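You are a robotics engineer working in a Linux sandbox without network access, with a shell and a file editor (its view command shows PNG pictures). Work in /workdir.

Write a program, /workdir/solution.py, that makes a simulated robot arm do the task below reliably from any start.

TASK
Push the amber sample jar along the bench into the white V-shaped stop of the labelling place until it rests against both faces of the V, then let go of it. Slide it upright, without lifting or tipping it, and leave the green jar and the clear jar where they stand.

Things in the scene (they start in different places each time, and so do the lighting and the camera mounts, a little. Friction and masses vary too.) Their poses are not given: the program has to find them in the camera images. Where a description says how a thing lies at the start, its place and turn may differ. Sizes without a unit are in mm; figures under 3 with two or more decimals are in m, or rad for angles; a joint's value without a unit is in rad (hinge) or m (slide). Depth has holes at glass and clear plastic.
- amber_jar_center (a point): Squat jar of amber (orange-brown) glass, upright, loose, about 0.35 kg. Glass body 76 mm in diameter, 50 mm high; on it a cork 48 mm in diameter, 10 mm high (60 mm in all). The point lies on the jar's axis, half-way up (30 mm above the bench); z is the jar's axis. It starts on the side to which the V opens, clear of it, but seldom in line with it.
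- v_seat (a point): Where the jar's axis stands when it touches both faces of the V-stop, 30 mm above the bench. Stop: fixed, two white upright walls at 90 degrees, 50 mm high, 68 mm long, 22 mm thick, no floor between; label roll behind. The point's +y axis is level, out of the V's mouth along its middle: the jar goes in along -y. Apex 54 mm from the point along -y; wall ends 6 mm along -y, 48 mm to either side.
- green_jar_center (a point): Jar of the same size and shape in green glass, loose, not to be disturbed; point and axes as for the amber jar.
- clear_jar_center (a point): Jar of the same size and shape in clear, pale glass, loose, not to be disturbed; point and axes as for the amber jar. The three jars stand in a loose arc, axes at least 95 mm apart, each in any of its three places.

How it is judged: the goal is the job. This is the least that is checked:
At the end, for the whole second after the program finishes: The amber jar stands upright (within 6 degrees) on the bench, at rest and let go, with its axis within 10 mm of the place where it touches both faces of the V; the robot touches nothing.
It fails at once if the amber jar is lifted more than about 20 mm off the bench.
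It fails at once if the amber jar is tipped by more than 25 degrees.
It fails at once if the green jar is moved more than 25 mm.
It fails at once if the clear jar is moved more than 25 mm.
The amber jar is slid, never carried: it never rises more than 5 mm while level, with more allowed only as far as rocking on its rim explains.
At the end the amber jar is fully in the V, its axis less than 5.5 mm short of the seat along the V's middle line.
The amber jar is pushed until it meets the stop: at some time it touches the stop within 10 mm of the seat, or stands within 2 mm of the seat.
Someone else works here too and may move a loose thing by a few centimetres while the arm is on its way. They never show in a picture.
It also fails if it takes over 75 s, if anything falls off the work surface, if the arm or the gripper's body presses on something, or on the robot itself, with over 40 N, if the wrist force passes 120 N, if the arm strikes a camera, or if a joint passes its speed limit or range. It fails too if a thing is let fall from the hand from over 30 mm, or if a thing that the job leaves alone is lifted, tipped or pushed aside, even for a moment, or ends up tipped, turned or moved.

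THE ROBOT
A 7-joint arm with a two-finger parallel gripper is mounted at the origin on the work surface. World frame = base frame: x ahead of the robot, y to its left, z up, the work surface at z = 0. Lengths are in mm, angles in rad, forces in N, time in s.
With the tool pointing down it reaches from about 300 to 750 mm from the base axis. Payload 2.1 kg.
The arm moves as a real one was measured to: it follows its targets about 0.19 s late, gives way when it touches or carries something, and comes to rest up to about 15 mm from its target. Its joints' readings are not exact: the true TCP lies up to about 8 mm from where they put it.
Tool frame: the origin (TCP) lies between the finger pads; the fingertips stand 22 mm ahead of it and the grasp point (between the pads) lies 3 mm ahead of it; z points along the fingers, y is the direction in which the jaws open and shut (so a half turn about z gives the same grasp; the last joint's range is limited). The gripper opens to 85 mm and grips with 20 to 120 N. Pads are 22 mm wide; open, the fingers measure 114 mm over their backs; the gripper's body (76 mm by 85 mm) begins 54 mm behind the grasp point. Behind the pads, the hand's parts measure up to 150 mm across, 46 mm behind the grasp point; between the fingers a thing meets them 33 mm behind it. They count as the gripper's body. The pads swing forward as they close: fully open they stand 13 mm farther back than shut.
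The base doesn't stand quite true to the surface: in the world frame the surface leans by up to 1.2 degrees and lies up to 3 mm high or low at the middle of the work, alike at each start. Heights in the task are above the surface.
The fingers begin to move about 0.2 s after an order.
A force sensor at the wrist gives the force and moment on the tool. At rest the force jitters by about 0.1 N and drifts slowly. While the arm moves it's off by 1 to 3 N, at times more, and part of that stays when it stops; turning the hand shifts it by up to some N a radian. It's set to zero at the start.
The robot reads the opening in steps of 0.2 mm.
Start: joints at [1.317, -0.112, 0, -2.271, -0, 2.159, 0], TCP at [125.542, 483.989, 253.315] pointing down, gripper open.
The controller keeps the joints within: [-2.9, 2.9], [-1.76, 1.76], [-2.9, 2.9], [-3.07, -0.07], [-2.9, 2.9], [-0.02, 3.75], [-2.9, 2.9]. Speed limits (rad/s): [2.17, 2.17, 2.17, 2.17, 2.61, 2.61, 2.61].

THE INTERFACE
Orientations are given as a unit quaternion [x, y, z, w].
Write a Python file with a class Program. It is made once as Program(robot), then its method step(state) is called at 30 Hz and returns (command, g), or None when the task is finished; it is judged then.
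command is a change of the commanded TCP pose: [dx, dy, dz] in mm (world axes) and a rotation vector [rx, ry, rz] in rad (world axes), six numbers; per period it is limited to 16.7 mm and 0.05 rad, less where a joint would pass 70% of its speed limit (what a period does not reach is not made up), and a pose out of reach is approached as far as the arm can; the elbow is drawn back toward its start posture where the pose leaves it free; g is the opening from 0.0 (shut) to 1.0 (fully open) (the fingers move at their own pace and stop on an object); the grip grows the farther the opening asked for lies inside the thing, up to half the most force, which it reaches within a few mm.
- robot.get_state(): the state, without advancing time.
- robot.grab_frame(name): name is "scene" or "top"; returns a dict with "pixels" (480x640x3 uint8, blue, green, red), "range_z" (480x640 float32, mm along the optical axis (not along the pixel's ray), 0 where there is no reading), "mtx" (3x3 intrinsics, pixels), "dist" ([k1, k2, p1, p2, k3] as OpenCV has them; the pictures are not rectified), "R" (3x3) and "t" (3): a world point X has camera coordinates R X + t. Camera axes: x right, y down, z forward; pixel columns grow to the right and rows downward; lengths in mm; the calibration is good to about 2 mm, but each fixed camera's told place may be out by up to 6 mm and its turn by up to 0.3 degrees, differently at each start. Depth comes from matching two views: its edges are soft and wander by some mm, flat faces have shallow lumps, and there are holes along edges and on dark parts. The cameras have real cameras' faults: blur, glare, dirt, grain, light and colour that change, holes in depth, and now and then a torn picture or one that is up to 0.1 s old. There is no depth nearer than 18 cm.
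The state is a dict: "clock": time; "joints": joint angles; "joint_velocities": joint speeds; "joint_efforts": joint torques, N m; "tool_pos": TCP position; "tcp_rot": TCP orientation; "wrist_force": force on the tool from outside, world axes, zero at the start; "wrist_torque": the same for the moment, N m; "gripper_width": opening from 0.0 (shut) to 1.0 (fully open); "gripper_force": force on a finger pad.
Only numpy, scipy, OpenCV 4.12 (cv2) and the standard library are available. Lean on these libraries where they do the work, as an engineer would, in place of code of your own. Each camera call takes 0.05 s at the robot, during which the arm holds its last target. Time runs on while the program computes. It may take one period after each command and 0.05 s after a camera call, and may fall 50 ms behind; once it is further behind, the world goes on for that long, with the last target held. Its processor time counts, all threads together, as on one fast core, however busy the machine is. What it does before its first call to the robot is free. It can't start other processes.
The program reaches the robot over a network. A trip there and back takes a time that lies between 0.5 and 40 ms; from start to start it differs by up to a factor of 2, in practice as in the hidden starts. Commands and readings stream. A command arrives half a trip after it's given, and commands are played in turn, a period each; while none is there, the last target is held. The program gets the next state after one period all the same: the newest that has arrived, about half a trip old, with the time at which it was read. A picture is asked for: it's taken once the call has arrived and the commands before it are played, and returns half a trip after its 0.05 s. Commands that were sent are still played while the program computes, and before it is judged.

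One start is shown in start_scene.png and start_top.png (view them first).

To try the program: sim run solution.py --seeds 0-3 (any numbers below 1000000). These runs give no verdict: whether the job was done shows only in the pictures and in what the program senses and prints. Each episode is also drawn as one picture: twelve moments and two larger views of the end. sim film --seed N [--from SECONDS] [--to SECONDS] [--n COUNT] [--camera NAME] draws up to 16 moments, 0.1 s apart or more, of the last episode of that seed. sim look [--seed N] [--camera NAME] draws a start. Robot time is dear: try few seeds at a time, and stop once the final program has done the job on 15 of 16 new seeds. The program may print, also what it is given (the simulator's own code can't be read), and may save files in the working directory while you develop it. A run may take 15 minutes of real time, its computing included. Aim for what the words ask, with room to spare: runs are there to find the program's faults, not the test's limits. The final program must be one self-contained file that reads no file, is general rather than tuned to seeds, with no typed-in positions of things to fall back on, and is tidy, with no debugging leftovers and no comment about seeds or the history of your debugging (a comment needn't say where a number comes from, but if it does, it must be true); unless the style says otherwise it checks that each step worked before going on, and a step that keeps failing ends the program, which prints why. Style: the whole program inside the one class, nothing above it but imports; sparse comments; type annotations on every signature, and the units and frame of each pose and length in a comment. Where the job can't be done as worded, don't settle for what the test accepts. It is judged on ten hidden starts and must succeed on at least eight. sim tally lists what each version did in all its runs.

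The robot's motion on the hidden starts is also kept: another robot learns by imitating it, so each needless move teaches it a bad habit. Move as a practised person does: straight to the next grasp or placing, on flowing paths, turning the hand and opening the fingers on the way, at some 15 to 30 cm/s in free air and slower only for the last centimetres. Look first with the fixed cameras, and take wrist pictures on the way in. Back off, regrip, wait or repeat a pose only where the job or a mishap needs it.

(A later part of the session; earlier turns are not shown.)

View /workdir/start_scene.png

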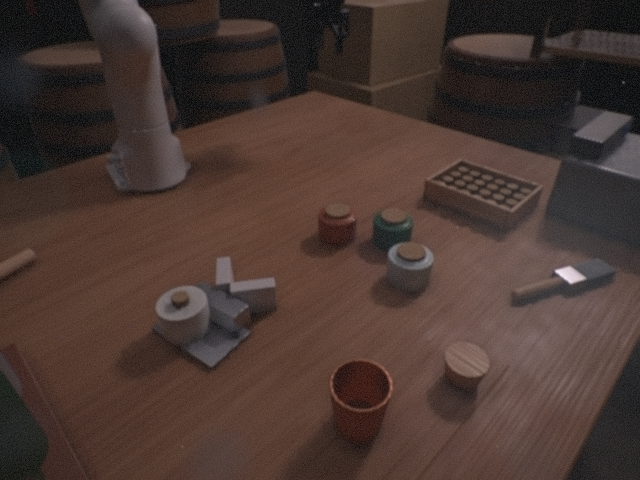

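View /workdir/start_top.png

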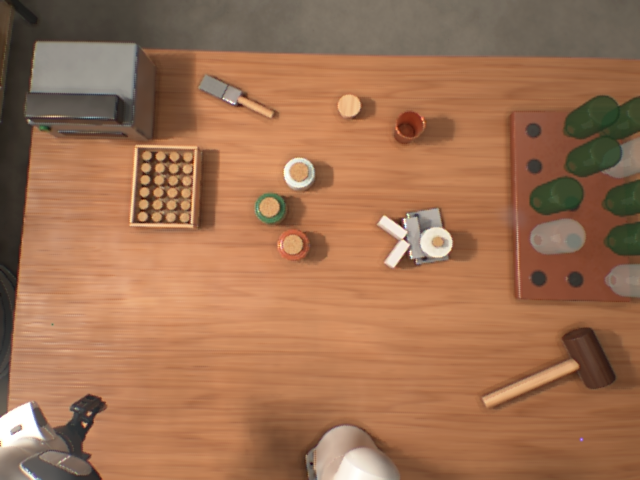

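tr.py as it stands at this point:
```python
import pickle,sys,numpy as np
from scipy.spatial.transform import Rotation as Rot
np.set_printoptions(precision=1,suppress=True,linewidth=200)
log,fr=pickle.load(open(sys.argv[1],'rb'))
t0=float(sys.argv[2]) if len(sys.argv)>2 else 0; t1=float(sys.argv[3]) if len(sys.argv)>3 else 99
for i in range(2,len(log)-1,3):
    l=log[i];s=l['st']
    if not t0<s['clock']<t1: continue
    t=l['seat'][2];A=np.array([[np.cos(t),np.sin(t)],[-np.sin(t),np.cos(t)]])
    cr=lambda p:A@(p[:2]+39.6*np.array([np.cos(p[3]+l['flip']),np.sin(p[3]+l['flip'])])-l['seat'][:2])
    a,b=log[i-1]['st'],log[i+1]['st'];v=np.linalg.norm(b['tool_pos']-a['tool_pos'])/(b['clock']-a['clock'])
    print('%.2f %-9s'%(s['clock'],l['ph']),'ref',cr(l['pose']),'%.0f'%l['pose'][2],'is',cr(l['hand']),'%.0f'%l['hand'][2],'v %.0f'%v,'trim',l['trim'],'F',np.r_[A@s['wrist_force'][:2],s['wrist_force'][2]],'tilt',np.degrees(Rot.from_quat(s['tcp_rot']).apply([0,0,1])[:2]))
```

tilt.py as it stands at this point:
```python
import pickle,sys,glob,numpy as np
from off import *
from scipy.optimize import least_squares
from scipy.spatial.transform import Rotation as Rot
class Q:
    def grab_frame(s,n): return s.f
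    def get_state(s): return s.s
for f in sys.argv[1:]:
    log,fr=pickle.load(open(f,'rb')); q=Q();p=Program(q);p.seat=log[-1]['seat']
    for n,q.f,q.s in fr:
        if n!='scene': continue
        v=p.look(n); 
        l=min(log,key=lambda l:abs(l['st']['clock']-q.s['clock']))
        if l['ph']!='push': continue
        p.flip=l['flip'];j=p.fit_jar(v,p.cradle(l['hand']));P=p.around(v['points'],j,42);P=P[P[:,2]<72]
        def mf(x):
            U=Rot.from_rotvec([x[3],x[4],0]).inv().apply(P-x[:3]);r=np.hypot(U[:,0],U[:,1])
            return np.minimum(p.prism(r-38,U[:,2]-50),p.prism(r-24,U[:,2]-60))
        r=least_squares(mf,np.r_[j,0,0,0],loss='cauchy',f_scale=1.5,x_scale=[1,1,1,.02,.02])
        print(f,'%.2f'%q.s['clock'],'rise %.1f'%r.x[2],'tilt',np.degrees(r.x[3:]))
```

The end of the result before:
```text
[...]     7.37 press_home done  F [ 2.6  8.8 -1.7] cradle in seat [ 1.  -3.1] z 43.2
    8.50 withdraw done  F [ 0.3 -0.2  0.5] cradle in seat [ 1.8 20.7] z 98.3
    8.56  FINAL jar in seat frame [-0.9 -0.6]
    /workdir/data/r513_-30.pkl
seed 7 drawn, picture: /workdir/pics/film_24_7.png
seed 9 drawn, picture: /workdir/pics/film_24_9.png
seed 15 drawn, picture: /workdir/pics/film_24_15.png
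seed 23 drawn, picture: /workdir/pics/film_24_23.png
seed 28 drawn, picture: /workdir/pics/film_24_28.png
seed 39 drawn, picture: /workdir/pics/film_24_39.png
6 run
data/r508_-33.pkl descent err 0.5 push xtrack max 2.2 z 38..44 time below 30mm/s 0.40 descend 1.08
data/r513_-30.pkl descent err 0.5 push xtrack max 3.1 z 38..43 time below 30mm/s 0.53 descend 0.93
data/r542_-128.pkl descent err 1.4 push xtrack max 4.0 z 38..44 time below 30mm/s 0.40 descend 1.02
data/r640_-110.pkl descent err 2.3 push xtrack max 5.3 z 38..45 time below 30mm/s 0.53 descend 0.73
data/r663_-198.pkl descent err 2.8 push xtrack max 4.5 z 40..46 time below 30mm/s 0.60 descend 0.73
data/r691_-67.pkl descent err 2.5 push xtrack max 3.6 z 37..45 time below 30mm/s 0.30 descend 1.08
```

```bash
cd /workdir; sim film --seed 15 --from 3.4 --to 9.4 --n 16 --camera scene; python3 tr.py data/r542_-128.pkl 2 4.4;  python3 tr.py data/r542_-128.pkl 7 10; python3 tilt.py data/r*.pkl
```

```text
picture: /workdir/pics/part_0_15.png
2.08 approach  ref [-219.6  323.9] 177 is [-270.8  322.5] 214 v 259 trim [1.  0.2] F [-1.6  0.4  1.1] tilt [-0.2 -0.4]
2.17 approach  ref [-212.8  324.1] 156 is [-246.5  323.2] 202 v 256 trim [1.  0.2] F [-0.6 -0.2  0.5] tilt [-0.2 -0.4]
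2.27 approach  ref [-211.   324.1] 135 is [-226.6  321.7] 186 v 249 trim [1.1 0.3] F [ 0.7 -0.8  0.1] tilt [-0.3 -0.4]
2.38 approach  ref [-210.9  324.1] 120 is [-213.6  318.9] 166 v 231 trim [1.3 0.9] F [ 0.8 -0.8 -0.3] tilt [-0.3 -0.6]
2.48 approach  ref [-210.9  324.1] 111 is [-207.6  318.6] 145 v 212 trim [1.4 2. ] F [ 0.8 -0.3  0.1] tilt [-0.4 -0.9]
2.63 descend   ref [-217.7  325.4] 108 is [-217.   322.5] 115 v 164 trim [1.1 2.9] F [-0.4 -0.4 -0.9] tilt [-0.5 -1.3]
2.73 descend   ref [-212.7  324.5] 102 is [-219.6  323.8] 105 v 72 trim [1.3 3.3] F [-0.9  0.2 -0.4] tilt [-0.7 -1.5]
2.83 descend   ref [-210.9  324.1] 100 is [-220.7  325.2] 101 v 22 trim [1.7 3.3] F [-1.1 -0.4 -0.6] tilt [-0.7 -1.5]
2.93 descend   ref [-210.9  324.1] 100 is [-218.5  326.6] 100 v 38 trim [1.9 3.1] F [-0.8  0.2  0.4] tilt [-0.6 -1.3]
3.03 descend   ref [-210.9  324.1] 98 is [-214.6  325.5] 99 v 39 trim [2.1 2.8] F [-0.1 -0.8  0.3] tilt [-0.5 -1.2]
3.13 descend   ref [-210.9  324.1] 90 is [-212.  324.] 98 v 21 trim [2.3 2.6] F [-0.2 -0.6  0.1] tilt [-0.6 -1.1]
3.23 descend   ref [-210.9  324.1] 76 is [-210.9  323.8] 97 v 19 trim [2.4 2.6] F [-0.5 -0.1  0.6] tilt [-0.6 -0.9]
3.33 descend   ref [-210.9  324.1] 60 is [-210.6  324.5] 94 v 59 trim [2.3 2.6] F [-0.8 -0.4  1.3] tilt [-0.5 -0.8]
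3.43 descend   ref [-210.9  324.1] 49 is [-210.4  325.3] 85 v 117 trim [2.1 2.5] F [-0.5  0.3  1.3] tilt [-0.4 -0.8]
3.53 descend   ref [-210.9  324.1] 46 is [-210.5  325.4] 71 v 157 trim [1.9 2.3] F [-0.7  0.1 -0.2] tilt [-0.4 -0.9]
3.63 push      ref [-210.   323.7] 46 is [-211.2  324.3] 55 v 147 trim [1.9 2.2] F [-1.1 -0.2 -0.7] tilt [-0.5 -1.1]
3.73 push      ref [-206.5  321.8] 46 is [-212.   322.5] 43 v 87 trim [2.1 2.3] F [-1.3 -0.2 -0.7] tilt [-0.6 -1.3]
3.83 push      ref [-200.3  318.5] 46 is [-212.3  321.7] 38 v 21 trim [2.6 2.5] F [-0.9 -0.4 -0.7] tilt [-0.7 -1.4]
3.93 push      ref [-191.5  313.8] 46 is [-210.5  321.1] 38 v 35 trim [3.2 2.7] F [-1.1 -0.3  0.1] tilt [-0.8 -1.2]
4.03 push      ref [-180.3  307.8] 46 is [-205.3  320.1] 39 v 74 trim [3.5 2.8] F [-1.3  0.3  0.3] tilt [-0.6 -1.1]
4.13 push      ref [-168.8  301.8] 46 is [-196.7  318. ] 41 v 99 trim [3.5 2.7] F [-2.1  0.3  0.4] tilt [-0.4 -0.8]
4.23 push      ref [-157.3  295.7] 46 is [-187.4  313.6] 42 v 113 trim [3.3 2.5] F [-1.9  1.  -1.7] tilt [-0.3 -0.7]
4.33 push      ref [-146.   289.6] 46 is [-176.9  307. ] 42 v 131 trim [3.1 2.4] F [-1.   0.4 -1.4] tilt [-0.3 -0.6]
7.09 push      ref [ 0.  31.3] 46 is [-2.3 52.6] 43 v 101 trim [-3.3 -0.3] F [-0.3  2.1  0.5] tilt [ 0.1 -0.5]
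7.19 press_home ref [ 0.  26.3] 46 is [-1.6 43.5] 43 v 85 trim [-3.3 -0.3] F [0.6 1.5 0.6] tilt [ 0.1 -0.5]
7.29 press_home ref [ 0.  20.8] 46 is [-1.1 36.4] 43 v 64 trim [-3.2 -0.3] F [-0.2  0.9  1.3] tilt [ 0.1 -0.5]
7.39 press_home ref [ 0.  15.3] 46 is [-0.2 30.6] 43 v 60 trim [-3.  -0.4] F [0.3 1.3 0. ] tilt [ 0.1 -0.4]
7.49 press_home ref [0.  9.8] 46 is [ 0.2 24.6] 43 v 60 trim [-2.9 -0.5] F [0.2 1.6 0.2] tilt [ 0.  -0.4]
7.59 press_home ref [0.  4.3] 46 is [ 0.2 18.8] 43 v 57 trim [-2.8 -0.5] F [ 0.3  1.2 -0.2] tilt [-0.1 -0.4]
7.69 press_home ref [ 0.  -1.2] 46 is [-0.2 13.4] 43 v 50 trim [-2.8 -0.5] F [0.1 1.2 0.2] tilt [-0.1 -0.3]
7.79 press_home ref [ 0.  -6.7] 46 is [-0.8  8.5] 43 v 49 trim [-2.7 -0.6] F [0.4 1.2 0.2] tilt [-0.2 -0.1]
7.89 press_home ref [  0.  -12.2] 46 is [-1.2  3.4] 43 v 52 trim [-2.6 -0.6] F [0.5 1.2 0.3] tilt [-0.3  0. ]
7.99 press_home ref [  0.  -17.7] 46 is [-0.7  0.6] 44 v 12 trim [-2.5 -0.7] F [ 1.5  5.  -1.6] tilt [-0.2  0.2]
8.09 press_home ref [  0.1 -24.3] 46 is [-0.2 -0.2] 44 v 13 trim [-2.5 -0.7] F [ 2.   6.6 -1.6] tilt [-0.1  0.4]
8.19 press_home ref [  0.6 -33.1] 46 is [ 1.  -1.7] 44 v 25 trim [-2.6 -0.6] F [ 3.3  7.5 -1.5] tilt [0.  0.5]
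8.29 withdraw  ref [  1.2 -38.3] 46 is [ 1.7 -2.8] 44 v 3 trim [-2.9 -0.5] F [ 2.4 11.4 -1.7] tilt [0.2 0.7]
8.39 withdraw  ref [  1.4 -32.3] 46 is [ 1.8 -3.2] 44 v 4 trim [-2.9 -0.5] F [ 2.2 15.1 -2.4] tilt [0.4 0.9]
8.49 withdraw  ref [  1.7 -20.3] 46 is [ 1.8 -3.2] 44 v 4 trim [-2.9 -0.5] F [ 1.9 14.5 -1.1] tilt [0.5 1.1]
8.59 withdraw  ref [ 2.1 -2.9] 46 is [ 1.7 -2.8] 44 v 6 trim [-2.9 -0.5] F [ 2.1 10.3 -0.8] tilt [0.5 1.3]
8.69 withdraw  ref [ 2.5 10.9] 46 is [ 1.6 -2.1] 44 v 10 trim [-2.9 -0.5] F [ 2.3  5.  -1.2] tilt [0.5 1.2]
8.79 withdraw  ref [ 2.6 17. ] 49 is [ 1.1 -0.7] 43 v 25 trim [-2.9 -0.5] F [ 1.  -0.4  0.3] tilt [0.3 0.9]
8.89 withdraw  ref [ 2.6 17.2] 59 is [-0.1  3.7] 43 v 66 trim [-2.9 -0.5] F [-0.2 -1.1  0.3] tilt [0.2 0.7]
8.99 withdraw  ref [ 2.6 17.2] 75 is [-1.3 10.7] 44 v 68 trim [-2.9 -0.5] F [ 0.   0.3 -0.2] tilt [0.3 0.5]
9.09 withdraw  ref [ 2.6 17.2] 93 is [-1.8 15.3] 48 v 71 trim [-2.9 -0.5] F [ 0.3  1.2 -0.8] tilt [0.4 0.4]
9.19 withdraw  ref [ 2.6 17.2] 105 is [-2.2 16.3] 58 v 132 trim [-2.9 -0.5] F [-0.2 -0.6 -0.6] tilt [0.4 0.3]
9.29 withdraw  ref [ 2.6 17.2] 110 is [-2.1 17.2] 74 v 179 trim [-2.9 -0.5] F [ 0.1 -0.1  0.3] tilt [0.4 0.4]
9.39 withdraw  ref [ 2.6 17.2] 110 is [-1.9 18.3] 92 v 165 trim [-2.9 -0.5] F [-0.1  0.   0.7] tilt [0.6 0.5]
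Traceback (most recent call last):
  File "/workdir/tilt.py", line 12, in <module>
    v=p.look(n);
  File "/workdir/solution.py", line 477, in look
    then, before = self.state["clock"], self.hand_pose()
                   ~~~~~~~~~~^^^^^^^^^
KeyError: 'clock'
```

View /workdir/pics/part_0_15.png

```bash
cd /workdir; sed -i 's/v=p.look(n);/p.state=q.s;v=p.look(n)/' tilt.py; python3 tilt.py data/r*.pkl; cat solution.py
```

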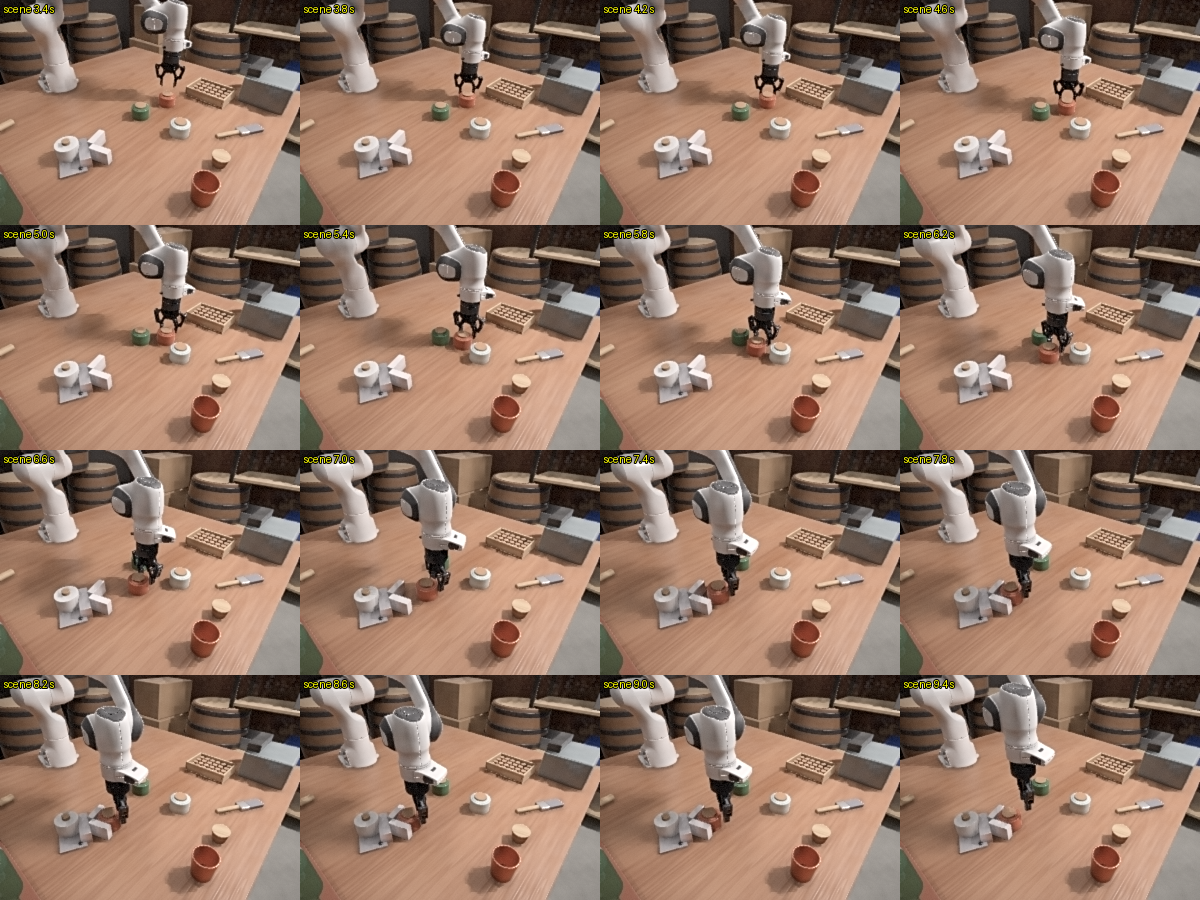

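```text
data/r508_-33.pkl 6.08 rise -0.7 tilt [-1.1  0.7]
data/r513_-30.pkl 4.87 rise -1.7 tilt [ 0.2 -2.3]
data/r542_-128.pkl 5.09 rise -0.2 tilt [ 0.1 -1.3]
data/r640_-110.pkl 5.90 rise -0.4 tilt [-0.  -0.1]
data/r663_-198.pkl 6.33 rise 0.3 tilt [ 0.2 -0.1]
data/r691_-67.pkl 5.19 rise -0.3 tilt [-1.8  0.5]
from collections import deque
from collections.abc import Callable, Iterator
from typing import Any

import cv2
import numpy as np
from scipy.interpolate import BPoly
from scipy.ndimage import map_coordinates
from scipy.optimize import differential_evolution, least_squares, linear_sum_assignment
from scipy.spatial.distance import cdist
from scipy.spatial.transform import Rotation


class Program:
    """Pushes the amber jar into the V-stop, cradled between the half-open fingers.

    Lengths are in mm, angles in rad, forces in N, times in s.
    Bench frame: world x and y as the scene camera sees them, z above the bench.
    Seat frame: origin at the V's seat, +y out of its mouth, z above the bench.
    A hand pose is [x, y, z, yaw] of the downward TCP in the bench frame.
    """

    Command = tuple[np.ndarray, float]  # TCP step [mm, rad; world axes], opening

    PERIOD = 1 / 30
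    ARM_LAG = 0.25  # s, from a target to its reading
    SMOOTHING = 0.1  # s, the part of the joints' own lag that is kept
    PICTURE_AGE = 0.05  # s, when a camera call returns
    ATTEMPTS = 4

    JAR_RADIUS, JAR_HEIGHT = 38.0, 50.0  # mm
    CORK_RADIUS, CORK_TOP = 24.0, 60.0  # mm
    WALL_LENGTH, WALL_THICKNESS, WALL_HEIGHT = 68.0, 22.0, 50.0  # mm
    APEX = 54.0  # mm along the seat frame's -y

    OPENING, FULL_OPENING = 50.0, 85.0  # mm between the pads
    PAD_WIDTH, FINGER_THICKNESS = 22.0, 14.5  # mm
    # mm from the TCP to the axis of a jar that touches both fingers
    CRADLE = PAD_WIDTH / 2 + (JAR_RADIUS**2 - OPENING**2 / 4) ** 0.5
    # Round parts of the hand: z from, z to, radius (mm, tool frame)
    HAND_CYLINDERS = ((-152.0, -120.0, 38.5), (-225.0, -203.0, 45.5))
    # Modified Denavit-Hartenberg links: a (mm), d (mm), alpha (quarter turns)
    LINKS = ((0, 333, 0), (0, 0, -1), (0, 316, 1), (82.5, 0, 1), (-82.5, 384, -1), (0, 0, 1), (88, 0, 1))
    JOINT_STIFFNESS = (40.0, 30.0, 50.0, 25.0, 35.0, 25.0, 10.0)  # N m/rad
    JOINT_DAMPING = (6.3, 4.4, 5.9, 5.3, 4.2, 3.4, 1.0)  # N m s/rad
    JOINT_FRICTION = (0.15, 0.5, 0.27, 0.45, 0.15, 0.25, 0.1)  # N m
    TOOL_STIFFNESS = 110.0  # N/m
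    PUSH_Z, HOVER_Z = 46.0, 110.0  # mm, TCP above the bench
    REACH = (310.0, 745.0)  # mm from the base axis
    WRIST_RANGE = 2.7  # rad, to either side
    TURN_RADIUS = 55.0  # mm; in a much tighter bend the jar rolls out of the fingers
    RUN_IN = 30.0  # mm, straight stretch of the push before the seat
    SHAPE_BOUNDS = (
        (-2.0, 2.0), (-0.8, 0.8),  # directions of leaving and arriving, from the V's middle line
        (0.08, 0.7), (0.08, 0.7),  # lengths of the Bezier's end handles, as shares of its span
        (-0.4, 0.4), (-1.0, 1.0),  # its middle control point along and across, likewise
        (-0.4, 0.4),  # the fingers' skew to the motion at first
        (8.0, 17.0),  # mm the fingers come down short of the jar
        (15.0, RUN_IN))  # mm the curve ends short of the seat

    FREE_SPEED, DESCENT_SPEED, PUSH_SPEED, SEAT_SPEED = 290.0, 160.0, 130.0, 55.0  # mm/s
    WITHDRAW_SPEED, STEADY_SPEED = 220.0, 25.0  # mm/s
    BUMP_FORCE, BLOCK_FORCE, SEAT_FORCE = 7.0, 15.0, 8.0
    SEAT_TOLERANCE = 4.5  # mm

    # Map of the bench within reach (mm, bench frame)
    CELL = 3.0
    MAP_ORIGIN = np.array([180.0, -450.0])
    MAP_SHAPE = (220, 290)

    def __init__(self, robot: Any) -> None:
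        self.robot = robot
        self.cells = self.MAP_ORIGIN + self.CELL * np.moveaxis(np.indices(self.MAP_SHAPE), 0, -1)
        self.cameras: dict[str, dict] = {}
        self.state: dict = {}
        self.readings: deque = deque(maxlen=3)  # the latest states

        self.seat = np.zeros(3)  # x, y, turn of the seat frame in the bench frame
        self.jars = np.zeros((3, 2))  # axes in the bench frame, the amber jar first
        self.clutter: dict[str, np.ndarray] = {}  # occupied map cells, by camera
        self.bench = np.zeros(3)  # world z of the bench = bench @ [x, y, 1]
        self.hand_offset = np.zeros(2)  # bench xy of the hand minus its reading

        self.pose = np.zeros(4)  # hand pose asked for last
        self.flip = 0.0  # the fingers' pushing direction less the hand's yaw
        self.speed = 0.0  # mm/s along the current path
        self.target = np.zeros(4)  # commanded TCP x, y, z, yaw in the world frame
        self.trim = np.zeros(2)  # world xy added to the target against joint friction
        self.sliding = np.zeros(7)  # share of each joint's friction that is taken up
        self.history: deque = deque(maxlen=30)  # time, world xy wanted then
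        self.script = self.run()

    def step(self, state: dict) -> Command | None:
        self.state = state
        self.readings.append(state)
        try:
            return next(self.script, None)
        except RuntimeError as error:
            print(f"Stopped: {error}")
            return None

    # The job

    def run(self) -> Iterator[Command]:
        self.survey()
        self.target = np.r_[self.state["tool_pos"], self.tool_yaw()]
        self.pose = self.hand_pose()
        for _ in range(self.ATTEMPTS):
            path = yield from self.approach()
            if trouble := (yield from self.descend(path[0])):
                yield from self.withdraw(0.0)
            elif trouble := (yield from self.push(path)):
                yield from self.withdraw(10.0)
            else:
                trouble = yield from self.press_home()
                yield from self.withdraw(20.0)
                trouble = trouble or self.check_seated()
            if not trouble:
                print("The amber jar rests in the V.")
                return
            print(f"Attempt failed: {trouble}")
            self.update_scene(self.look("scene"))
        raise RuntimeError(f"{trouble}, after {self.ATTEMPTS} attempts")

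    def approach(self) -> Iterator[Command]:
        """Brings the hand above the start of a push, and returns that push's hand poses."""
        path, room = self.plan_push()
        for _ in range(self.ATTEMPTS):
            hover = np.r_[path[0, :2], self.HOVER_Z, path[0, 3]]
            drop = [0, 0, self.pose[2] - hover[2], 0] * np.array([[0.85], [0.6], [0.3]])
            yield from self.glide(self.curve(self.pose, *(hover + drop), hover), self.FREE_SPEED)
            yield from self.hold(self.hand_is_steady, 0.6)
            planned_for = self.jars[0].copy()
            view = self.look("scene")
            error = self.hand_error(view)
            if error is None or not self.update_scene(view):
                continue
            self.hand_offset = self.hand_offset + error
            self.pose[:2] += error
            moved = np.linalg.norm(self.jars[0] - planned_for)
            if moved < 4 and self.room(path, self.distance_map()) > min(room, 20) - 4:
                return path
            path, room = self.plan_push()
        raise RuntimeError("no steady view of the hand and the amber jar")

    def descend(self, entry: np.ndarray) -> Iterator[Command]:
        """Lowers the fingers behind the jar to the hand pose entry; returns any trouble."""
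        def lined_up() -> bool:
            return np.linalg.norm(self.hand_pose()[:2] - entry[:2]) < 6

        def bumped() -> bool:
            return self.force()[2] - rest[2] > self.BUMP_FORCE

        def down() -> bool:
            return bumped() or self.hand_pose()[2] < self.PUSH_Z + 16

        rest = self.force()
        yield from self.glide(self.curve(self.pose, np.r_[entry[:2], self.HOVER_Z - 10, entry[3]]),
                              self.DESCENT_SPEED, 0.6 * self.DESCENT_SPEED)
        if not (yield from self.hold(lined_up, 2.0)):
            return "the hand does not settle above the jar"
        for command in self.glide(self.curve(self.pose, entry), self.DESCENT_SPEED):
            if bumped():
                break
            yield command
        if not (yield from self.hold(down, 0.6)) or bumped():
            return "the fingers came down on something"
        return None

    def push(self, path: np.ndarray) -> Iterator[Command]:
        """Pushes the jar along the hand poses of path, to the V's mouth; returns any trouble."""
        rest = self.force()
        check_at = len(path) * 0.4
        for command in self.glide(path, self.PUSH_SPEED, self.SEAT_SPEED, 300.0, 120.0):
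            if np.linalg.norm(self.force() - rest) > self.BLOCK_FORCE:
                return "the push is blocked"
            yield command
            self.jars[0] = self.cradle(self.hand_pose())
            index = np.linalg.norm(path[:, :2] - self.pose[:2], axis=1).argmin()
            if index > check_at and np.linalg.norm(self.hand_pose()[:2] - path[0, :2]) > 45:
                check_at = np.inf
                if trouble := self.check_push(path[index:]):
                    return trouble
        return None

    def check_push(self, ahead: np.ndarray) -> str | None:
        """Looks whether the jar is cradled and the hand poses ahead are still free."""
        view = self.look("scene")
        seen = self.update_scene(view)
        if seen and np.linalg.norm(self.jars[0] - self.cradle(view["hand"])) > 22:
            return "the jar has left the fingers"
        error = self.hand_error(view)
        if error is not None:
            # Along the motion a late picture would mislead, so only the sideways part is used.
            sideways = self.axes(view["hand"][3])[1]
            self.hand_offset = self.hand_offset + np.clip(error @ sideways, -4, 4) * sideways
        if self.room(ahead, self.distance_map()) < 2:
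            return "the way is no longer free"
        return None

    def press_home(self) -> Iterator[Command]:
        """Advances along the V, yielding sideways, until it is held; returns any trouble."""
        across, out = self.axes(self.seat[2])
        rest = self.force()[:2]
        pose = self.pose.copy()
        while (self.cradle(pose) - self.seat[:2]) @ out > -60:
            self.jars[0] = self.cradle(self.hand_pose())
            side, resistance = (self.force()[:2] - rest) @ np.c_[across, out]
            if resistance > (self.SEAT_FORCE if self.hand_is_steady() else self.BLOCK_FORCE):
                return None
            # The jar arrives gently; from then on the target only loads the arm's spring.
            self.speed = self.SEAT_SPEED * (1.6 if resistance > self.SEAT_FORCE / 2 else 1.0)
            give = 6.0 * (side - np.clip(side, -1.5, 1.5))  # mm/s
            pose[:2] += (give * across - self.speed * out) * self.PERIOD
            yield self.track(pose, np.outer(across, across))
        return "the jar met no stop"

    def withdraw(self, gap: float) -> Iterator[Command]:
        """Backs gap mm off the jar, so that the pads do not drag on it, and rises clear."""
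        def risen() -> bool:
            return self.hand_pose()[2] > self.HOVER_Z - 15

        hand = self.hand_pose()
        back = hand[:2] - gap * (self.cradle(hand) - hand[:2]) / self.CRADLE
        clear = np.r_[back, max(hand[2], self.PUSH_Z), self.pose[3]]
        up = np.r_[back, self.HOVER_Z, self.pose[3]]
        self.speed = 0.0
        yield from self.glide(self.curve(self.pose, *[clear] * 5, up), self.WITHDRAW_SPEED, trim=0.0)
        if not (yield from self.hold(risen, 1.5, trim=0.0)):
            raise RuntimeError("the hand does not come clear of the jar")

    def check_seated(self) -> str | None:
        for _ in range(3):
            jar = self.fit_jar(self.look("scene"), self.seat[:2])
            if jar is not None and np.linalg.norm(jar - self.seat[:2]) < self.SEAT_TOLERANCE:
                return None
        return "the jar is not seen in the seat"

    # Motion

    def force(self) -> np.ndarray:
        return np.mean([state["wrist_force"] for state in self.readings], axis=0)

    def tool_yaw(self) -> float:
        """The tool's turn about world z, unwrapped the way the wrist is."""
        tool_x = Rotation.from_quat(self.state["tcp_rot"]).apply([1, 0, 0])
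        joints = self.state["joints"]
        rough = joints[0] + joints[2] - joints[6]
        return rough + self.wrap(np.arctan2(tool_x[1], tool_x[0]) - rough)

    def hand_pose(self) -> np.ndarray:
        x, y, z = self.state["tool_pos"]
        return np.r_[self.hand_offset + [x, y], z - self.bench @ [x, y, 1], self.tool_yaw()]

    def cradle(self, pose: np.ndarray) -> np.ndarray:
        """Bench xy of a jar pushed at the hand pose (or poses)."""
        return pose[..., :2] + self.CRADLE * self.direction(pose[..., 3] + self.flip)

    def hand_is_steady(self) -> bool:
        """Whether the hand has all but stopped moving across the bench."""
        first, last = self.readings[0], self.state
        moved = np.linalg.norm(last["tool_pos"][:2] - first["tool_pos"][:2])
        return moved <= self.STEADY_SPEED * (last["clock"] - first["clock"])

    def track(self, pose: np.ndarray, trim: np.ndarray | float = 1.0) -> Command:
        """One step to a hand pose; trim (a factor or a 2x2 projection) admits errors to correct."""
        lead = self.lead((pose - self.pose) / self.PERIOD)
        self.pose = pose.copy()
        xy = pose[:2] - self.hand_offset
        self.history.append(np.r_[self.state["clock"], xy])
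        times, *track = np.array(self.history).T
        then = self.state["clock"] - self.ARM_LAG + np.array([-0.1, 0.0, 0.1])
        before, due, after = np.array([np.interp(then, times, axis) for axis in track]).T
        error = (before + due + after) / 3 - self.state["tool_pos"][:2]
        # In fast motion, above all along it, the error is mostly lag, which is left alone.
        velocity = (after - before) / 0.2
        error -= velocity * (error @ velocity) / (velocity @ velocity + 30.0**2)
        gain = 2.0 / (1 + (np.linalg.norm(velocity) / 160) ** 4)
        self.trim = np.clip(self.trim + gain * self.PERIOD * np.dot(trim, error), -15, 15)
        change = np.r_[xy + self.trim, pose[2] + self.bench @ np.r_[xy, 1], pose[3]] + lead - self.target
        change /= max(1.0, np.linalg.norm(change[:3]) / 15, abs(change[3]) / 0.048)
        self.target += change
        return np.r_[change[:3], 0, 0, change[3]], self.OPENING / self.FULL_OPENING

    def lead(self, velocity: np.ndarray) -> np.ndarray:
        """How far (world mm, yaw) the target must run ahead for the soft joints to keep the path."""
        frame, axes, origins = np.eye(3), [], [np.zeros(3)]
        for (offset, rise, twist), angle in zip(self.LINKS, self.state["joints"]):
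            origin = origins[-1] + offset * frame[:, 0]
            frame = frame @ Rotation.from_euler("XZ", [twist * np.pi / 2, angle]).as_matrix()
            axes.append(frame[:, 2])
            origins.append(origin + rise * frame[:, 2])
< truncated lines 299-409 >
... - self.CRADLE
        inner, outer = self.OPENING / 2, self.OPENING / 2 + self.FINGER_THICKNESS
        corners = np.array([front + 1j * outer, rear + 1j * outer, rear + 1j * inner])
        outline = np.r_[0, corners, corners.conj()]
        points = ((jar - self.MAP_ORIGIN) @ [1, 1j])[..., None] + np.exp(1j * heading)[..., None] * outline
        free = map_coordinates(distance, np.array([points.real, points.imag]) / self.CELL, order=1)
        return free[..., 0] - self.JAR_RADIUS, free[..., 1:].min(-1)

    def room(self, path: np.ndarray, distance: np.ndarray) -> float:
        """The least clearance (mm) along a push, the jar's to the V itself apart."""
        jar = self.cradle(path)
        jar_room, finger_room = self.clearances(jar, path[:, 3] + self.flip, distance)
        outside = np.linalg.norm(jar - self.seat[:2], axis=1) > self.RUN_IN + 25
        outside[0] = False
        return float(np.r_[jar_room[outside], finger_room].min())

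    def distance_map(self) -> np.ndarray:
        """For each map cell, the mm to the nearest thing other than the amber jar."""
        free = ~np.any(list(self.clutter.values()), axis=0)
        distance = self.CELL * cv2.distanceTransform(free.astype(np.uint8), cv2.DIST_L2, 5)
        others = cdist(self.cells.reshape(-1, 2), self.jars[1:]).min(1) - self.JAR_RADIUS
        return np.minimum(distance, others.reshape(self.MAP_SHAPE))

    # Perception

    def survey(self) -> None:
        """Finds the stop and the jars in both cameras, which have to agree."""
        for _ in range(self.ATTEMPTS):
            top, scene = self.look("top"), self.look("scene")
            trouble = self.read_layout(top, scene)
            if not trouble:
                return
        raise RuntimeError(trouble)

    def read_layout(self, top: dict, scene: dict) -> str | None:
        top_seat = self.find_stop(top)
        if top_seat is None:
            return "the V-stop is not found"
        self.seat = top_seat
        top_jars = self.find_jars(top)
        if len(top_jars) < 3:
            return "the three jars are not found"
        jars = self.match_jars(top_jars, self.find_jars(scene), [35.0] * 3)
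        seen = ~np.isnan(jars[:, 0])
        if not seen.any():
            return "the scene camera shows no jar"
        shift = np.median((jars - top_jars)[seen], axis=0)  # top camera's xy to the bench frame
        jars[~seen] = top_jars[~seen] + shift
        seat = self.fit_stop(scene, top_seat + np.r_[shift, 0])
        if seat is None or np.linalg.norm((seat - top_seat) * [1, 1, 50] - np.r_[shift, 0]) > 20:
            return "the cameras disagree about the V-stop"
        if np.linalg.norm(jars - top_jars - shift, axis=1).max() > 11:
            return "the cameras disagree about the jars"
        redness = np.array([self.redness(top, a) + self.redness(scene, b) for a, b in zip(top_jars, jars)])
        order = np.argsort(-redness)
        if redness[order[0]] - redness[order[1]] < 0.04:
            return "no jar is clearly the amber one"
        self.seat, self.jars = seat, jars[order]
        self.bench = (self.cameras["top"]["plane"] + self.cameras["scene"]["plane"]) / 2
        self.hand_offset = shift / 2
        self.clutter = {"top": self.find_clutter(top["points"] + np.r_[shift, 0]),
                        "scene": self.find_clutter(scene["points"])}
        return None

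    def update_scene(self, view: dict) -> bool:
        """Follows what has moved; a hidden jar keeps its place. True if the amber one is seen."""
        jars = self.match_jars(self.jars, self.find_jars(view), [300.0, 80.0, 80.0])
        seen = ~np.isnan(jars[:, 0])
        self.jars[seen] = jars[seen]
        self.clutter["scene"] = self.find_clutter(view["points"])
        return bool(seen[0])

    def look(self, name: str) -> dict:
        """Takes a picture; its points are in the camera's world xy and mm above the bench."""
        then, before = self.state["clock"], self.hand_pose()
        frame = self.robot.grab_frame(name)
        self.state = self.robot.get_state()
        share = self.PICTURE_AGE / max(self.state["clock"] - then, self.PICTURE_AGE)
        hand = share * before + (1 - share) * self.hand_pose()
        if name not in self.cameras:
            self.cameras[name] = self.calibrate(frame)
        camera, depth = self.cameras[name], frame["range_z"]
        cloud = camera["origin"] + camera["rays"] * depth[..., None]
        height = np.where(depth > 0, cloud[..., 2], np.float32(np.nan))
        # Points on a jump in depth float between the two surfaces.
        kernel = np.ones((3, 3), np.uint8)
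        jump = cv2.dilate(depth, kernel) - cv2.erode(np.where(depth > 0, depth, np.float32(1e4)), kernel)
        solid = camera["near"] & (height > 12) & (height < 360) & (jump < 22)
        return {"points": cloud[solid], "colours": frame["pixels"][solid], "hand": hand,
                "level": cv2.remap(height, camera["level_map"], None, cv2.INTER_NEAREST,
                                   borderValue=np.nan)}

    def calibrate(self, frame: dict) -> dict:
        """A camera's rays, sheared so that z is above the bench plane it sees."""
        mtx, dist, turn, depth = frame["mtx"], frame["dist"], frame["R"], frame["range_z"]
        # The lens model is smooth: it is worked out on a coarse grid and interpolated.
        pixels = np.moveaxis(np.indices(depth.shape)[::-1], 0, -1).astype(np.float32)
        coarse = cv2.resize(pixels, None, fx=0.25, fy=0.25)
        flat = cv2.undistortPoints(coarse.reshape(-1, 1, 2), mtx, dist).reshape(coarse.shape)
        rays = cv2.resize(np.insert(flat, 2, 1, axis=2) @ turn, depth.shape[::-1])
        origin = -turn.T @ frame["t"]
        low, high = self.cells[0, 0], self.cells[-1, -1]
        points = (origin + rays[::4, ::4] * depth[::4, ::4, None]).reshape(-1, 3)
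        points = points[((points[:, :2] > low) & (points[:, :2] < high)).all(1)]
        design, plane = np.c_[points[:, :2], np.ones(len(points))], np.zeros(3)
        for band in (25, 10, 6, 6):
            on = abs(points[:, 2] - design @ plane) < band
            plane = np.linalg.lstsq(design[on], points[on, 2], rcond=None)[0]
        # Where each map cell appears at the height of the jars' shoulders and the walls' tops
        level = np.dstack([self.cells, self.cells @ plane[:2] + plane[2] + self.JAR_HEIGHT + 3])
        coarse = cv2.resize(level, None, fx=0.2, fy=0.2).reshape(-1, 3)
        pixels = cv2.projectPoints(coarse, cv2.Rodrigues(turn)[0], frame["t"], mtx, dist)[0]
        pixels = pixels.reshape(self.MAP_SHAPE[0] // 5, -1, 2).astype(np.float32)
        rays[..., 2] -= rays[..., :2] @ plane[:2]
        origin[2] -= origin[:2] @ plane[:2] + plane[2]
        return {"origin": origin.astype(np.float32), "rays": rays.astype(np.float32), "plane": plane,
                "near": rays[..., 2] < 0, "level_map": cv2.resize(pixels, self.MAP_SHAPE[::-1])}

    def find_stop(self, view: dict) -> np.ndarray | None:
        """The seat frame (x, y, turn), by matching the V's outline at every turn."""
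        level = view["level"]
        votes = (abs(level - self.WALL_HEIGHT) < 14).astype(np.float32) - (level < 20)
        votes, cells = (cv2.resize(image, None, fx=0.5, fy=0.5) for image in (votes, self.cells))
        patch = 2 * self.CELL * (np.moveaxis(np.indices((29, 29)), 0, -1).reshape(-1, 2) - 14)
        best, seat = 0.0, None
        for turn in np.arange(-np.pi, np.pi, np.pi / 18):
            gap = self.wall_distance(patch, np.array([0, 0, turn]))
            wall = gap < -2
            bare = (gap > 6) & (gap < 30) & (patch @ self.axes(turn)[1] > 10 - self.APEX)
            score = cv2.filter2D(votes, -1, (wall / wall.sum() - bare / bare.sum()).reshape(29, 29))
            if score.max() > best:
                best, seat = score.max(), np.r_[cells.reshape(-1, 2)[score.argmax()], turn]
        return seat if best > 1.1 else None

    def fit_stop(self, view: dict, guess: np.ndarray) -> np.ndarray | None:
        def misfit(seat: np.ndarray, points: np.ndarray) -> np.ndarray:
            return self.prism(self.wall_distance(points[:, :2], seat), points[:, 2] - self.WALL_HEIGHT)

        points = self.around(view["points"], guess[:2], 110.0)
        points = points[(points[:, 2] < 58) & ((points[:, :2] - guess[:2]) @ self.axes(guess[2])[1] > -58)]
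        rough = self.fit(misfit, guess, points[misfit(guess, points) < 14], 120)
        return rough if rough is None else self.fit(misfit, rough, points[misfit(rough, points) < 6], 120)

    def find_jars(self, view: dict) -> np.ndarray:
        """Axes (xy) of up to three jars on the open side of the V."""
        level = view["level"]
        votes = (abs(level - 55) < 10).astype(np.float32) - (level < 30)
        disc = cv2.getStructuringElement(cv2.MORPH_ELLIPSE, (21, 21)).astype(np.float32)
        score = cv2.filter2D(votes, -1, disc / disc.sum()).ravel()
        cells = self.cells.reshape(-1, 2)
        likely = (score > 0.35) & ((cells - self.seat[:2]) @ self.axes(self.seat[2])[1] > -15)
        cells, score, jars = cells[likely], score[likely], []
        while len(jars) < 3 and len(cells):
            guess = cells[score.argmax()]
            jar = self.fit_jar(view, guess)
            if jar is not None:
                jars.append(jar)
            apart = np.linalg.norm(cells - guess, axis=1) > 60
            cells, score = cells[apart], score[apart]
        return np.reshape(jars, (-1, 2))

    def fit_jar(self, view: dict, guess: np.ndarray) -> np.ndarray | None:
        def misfit(axis: np.ndarray, points: np.ndarray) -> np.ndarray:
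            radius, z = np.linalg.norm(points[:, :2] - axis, axis=1), points[:, 2]
            return np.minimum(self.prism(radius - self.JAR_RADIUS, z - self.JAR_HEIGHT),
                              self.prism(radius - self.CORK_RADIUS, z - self.CORK_TOP))

        points = self.around(view["points"], guess, self.JAR_RADIUS + 14)
        points = points[(points[:, 2] < 68) & (self.wall_distance(points[:, :2], self.seat) > 3)]
        if np.sum(points[:, 2] > self.CORK_TOP - 5) < 40:
            return None
        return self.fit(misfit, guess, points, 120)

    def hand_error(self, view: dict) -> np.ndarray | None:
        """Bench xy from where the hand is thought to be to where the scene camera sees it."""
        def misfit(offset: np.ndarray, points: np.ndarray) -> np.ndarray:
            return np.linalg.norm(points[:, :2] - offset, axis=1) - points[:, 2]

        tool_z = Rotation.from_quat(self.state["tcp_rot"]).apply([0, 0, 1])
        points = self.around(view["points"], view["hand"][:2], 70.0) - view["hand"][:3]
        along = points @ tool_z
        radial = (points - np.outer(along, tool_z))[:, :2]
        rings = [np.insert(radial[(along > z0) & (along < z1)], 2, radius, axis=1)
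                 for z0, z1, radius in self.HAND_CYLINDERS]
        error = self.fit(misfit, np.zeros(2), np.vstack(rings), 100)
        return error if error is not None and np.linalg.norm(error) < 25 else None

    def find_clutter(self, points: np.ndarray) -> np.ndarray:
        """Map cells holding bench-frame points of anything but the jars and the robot."""
        points = points[(points[:, 2] > 14) & (points[:, 2] < 110)]
        hand = self.hand_pose()
        robot = (np.linalg.norm(points[:, :2] - hand[:2], axis=1) < 100) & (points[:, 2] > hand[2] - 55)
        points = points[~robot & (cdist(points[:, :2], self.jars).min(1) > self.JAR_RADIUS + 18)]
        index = np.round((points[:, :2] - self.MAP_ORIGIN) / self.CELL).astype(int)
        index = index[((index >= 0) & (index < self.MAP_SHAPE)).all(1)]
        counts = np.zeros(self.MAP_SHAPE, np.float32)
        np.add.at(counts, tuple(index.T), 1)
        return (counts > 0) & (cv2.boxFilter(counts, -1, (3, 3), normalize=False) >= 5)

    def redness(self, view: dict, axis: np.ndarray) -> float:
        """Red less green of a jar's glass, as a share of its brightness."""
        radius = np.linalg.norm(view["points"][:, :2] - axis, axis=1)
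        glass = view["colours"][(radius > self.CORK_RADIUS + 4) & (radius < self.JAR_RADIUS + 2)]
        blue, green, red = glass.sum(0, dtype=float)
        return (red - green) / (blue + green + red + 1)

    # Geometry

    def wall_distance(self, xy: np.ndarray, seat: np.ndarray) -> np.ndarray:
        """Signed mm from points to the outline of the stop at seat (x, y, turn), all in one frame."""
        x, y = self.axes(seat[2]) @ (xy - seat[:2]).T
        along, behind = (abs(x) + y + self.APEX) / 2**0.5, (abs(x) - y - self.APEX) / 2**0.5
        return self.prism(abs(along - self.WALL_LENGTH / 2) - self.WALL_LENGTH / 2,
                          abs(behind - self.WALL_THICKNESS / 2) - self.WALL_THICKNESS / 2)

    @staticmethod
    def prism(a: np.ndarray, b: np.ndarray) -> np.ndarray:
        """Signed distance to a solid, from those to two of its bounds at right angles."""
        return np.hypot(np.maximum(a, 0), np.maximum(b, 0)) + np.minimum(np.maximum(a, b), 0)

    @staticmethod
    def fit(misfit: Callable, guess: np.ndarray, points: np.ndarray, least: int) -> np.ndarray | None:
        """Robust fit of a shape's pose to points; None unless enough of them lie on it."""
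        if len(points) < least:
            return None
        points = points[:: 1 + len(points) // 900].astype(float)
        result = least_squares(misfit, guess, args=(points,), loss="cauchy", f_scale=2.0,
                               x_scale=[1, 1, 0.02][: len(guess)], ftol=1e-4, max_nfev=25)
        return result.x if np.mean(abs(result.fun) < 4) > 0.5 else None

    @staticmethod
    def around(points: np.ndarray, centre: np.ndarray, radius: float) -> np.ndarray:
        return points[np.hypot(points[:, 0] - centre[0], points[:, 1] - centre[1]) < radius]

    @staticmethod
    def match_jars(known: np.ndarray, found: np.ndarray, limits: list[float]) -> np.ndarray:
        """The found axis for each known one, NaN where there is none within its limit (mm)."""
        gaps = cdist(known, found)
        matched = np.full(known.shape, np.nan)
        for row, column in zip(*linear_sum_assignment(gaps)):
            if gaps[row, column] < limits[row]:
                matched[row] = found[column]
        return matched

    @staticmethod
    def curve(*control: np.ndarray) -> np.ndarray:
        """Hand poses along the Bezier curve with these control poses."""
        return BPoly(np.array(control)[:, None], [0, 1])(np.linspace(0, 1, 60))

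    @staticmethod
    def direction(angle: np.ndarray) -> np.ndarray:
        return np.stack([np.cos(angle), np.sin(angle)], -1)

    @staticmethod
    def axes(turn: float) -> np.ndarray:
        """Rows: the x and y axes of a frame turned about z."""
        return np.array([[np.cos(turn), np.sin(turn)], [-np.sin(turn), np.cos(turn)]])

    @staticmethod
    def wrap(angle: float) -> float:
        return (angle + np.pi) % (2 * np.pi) - np.pi
```

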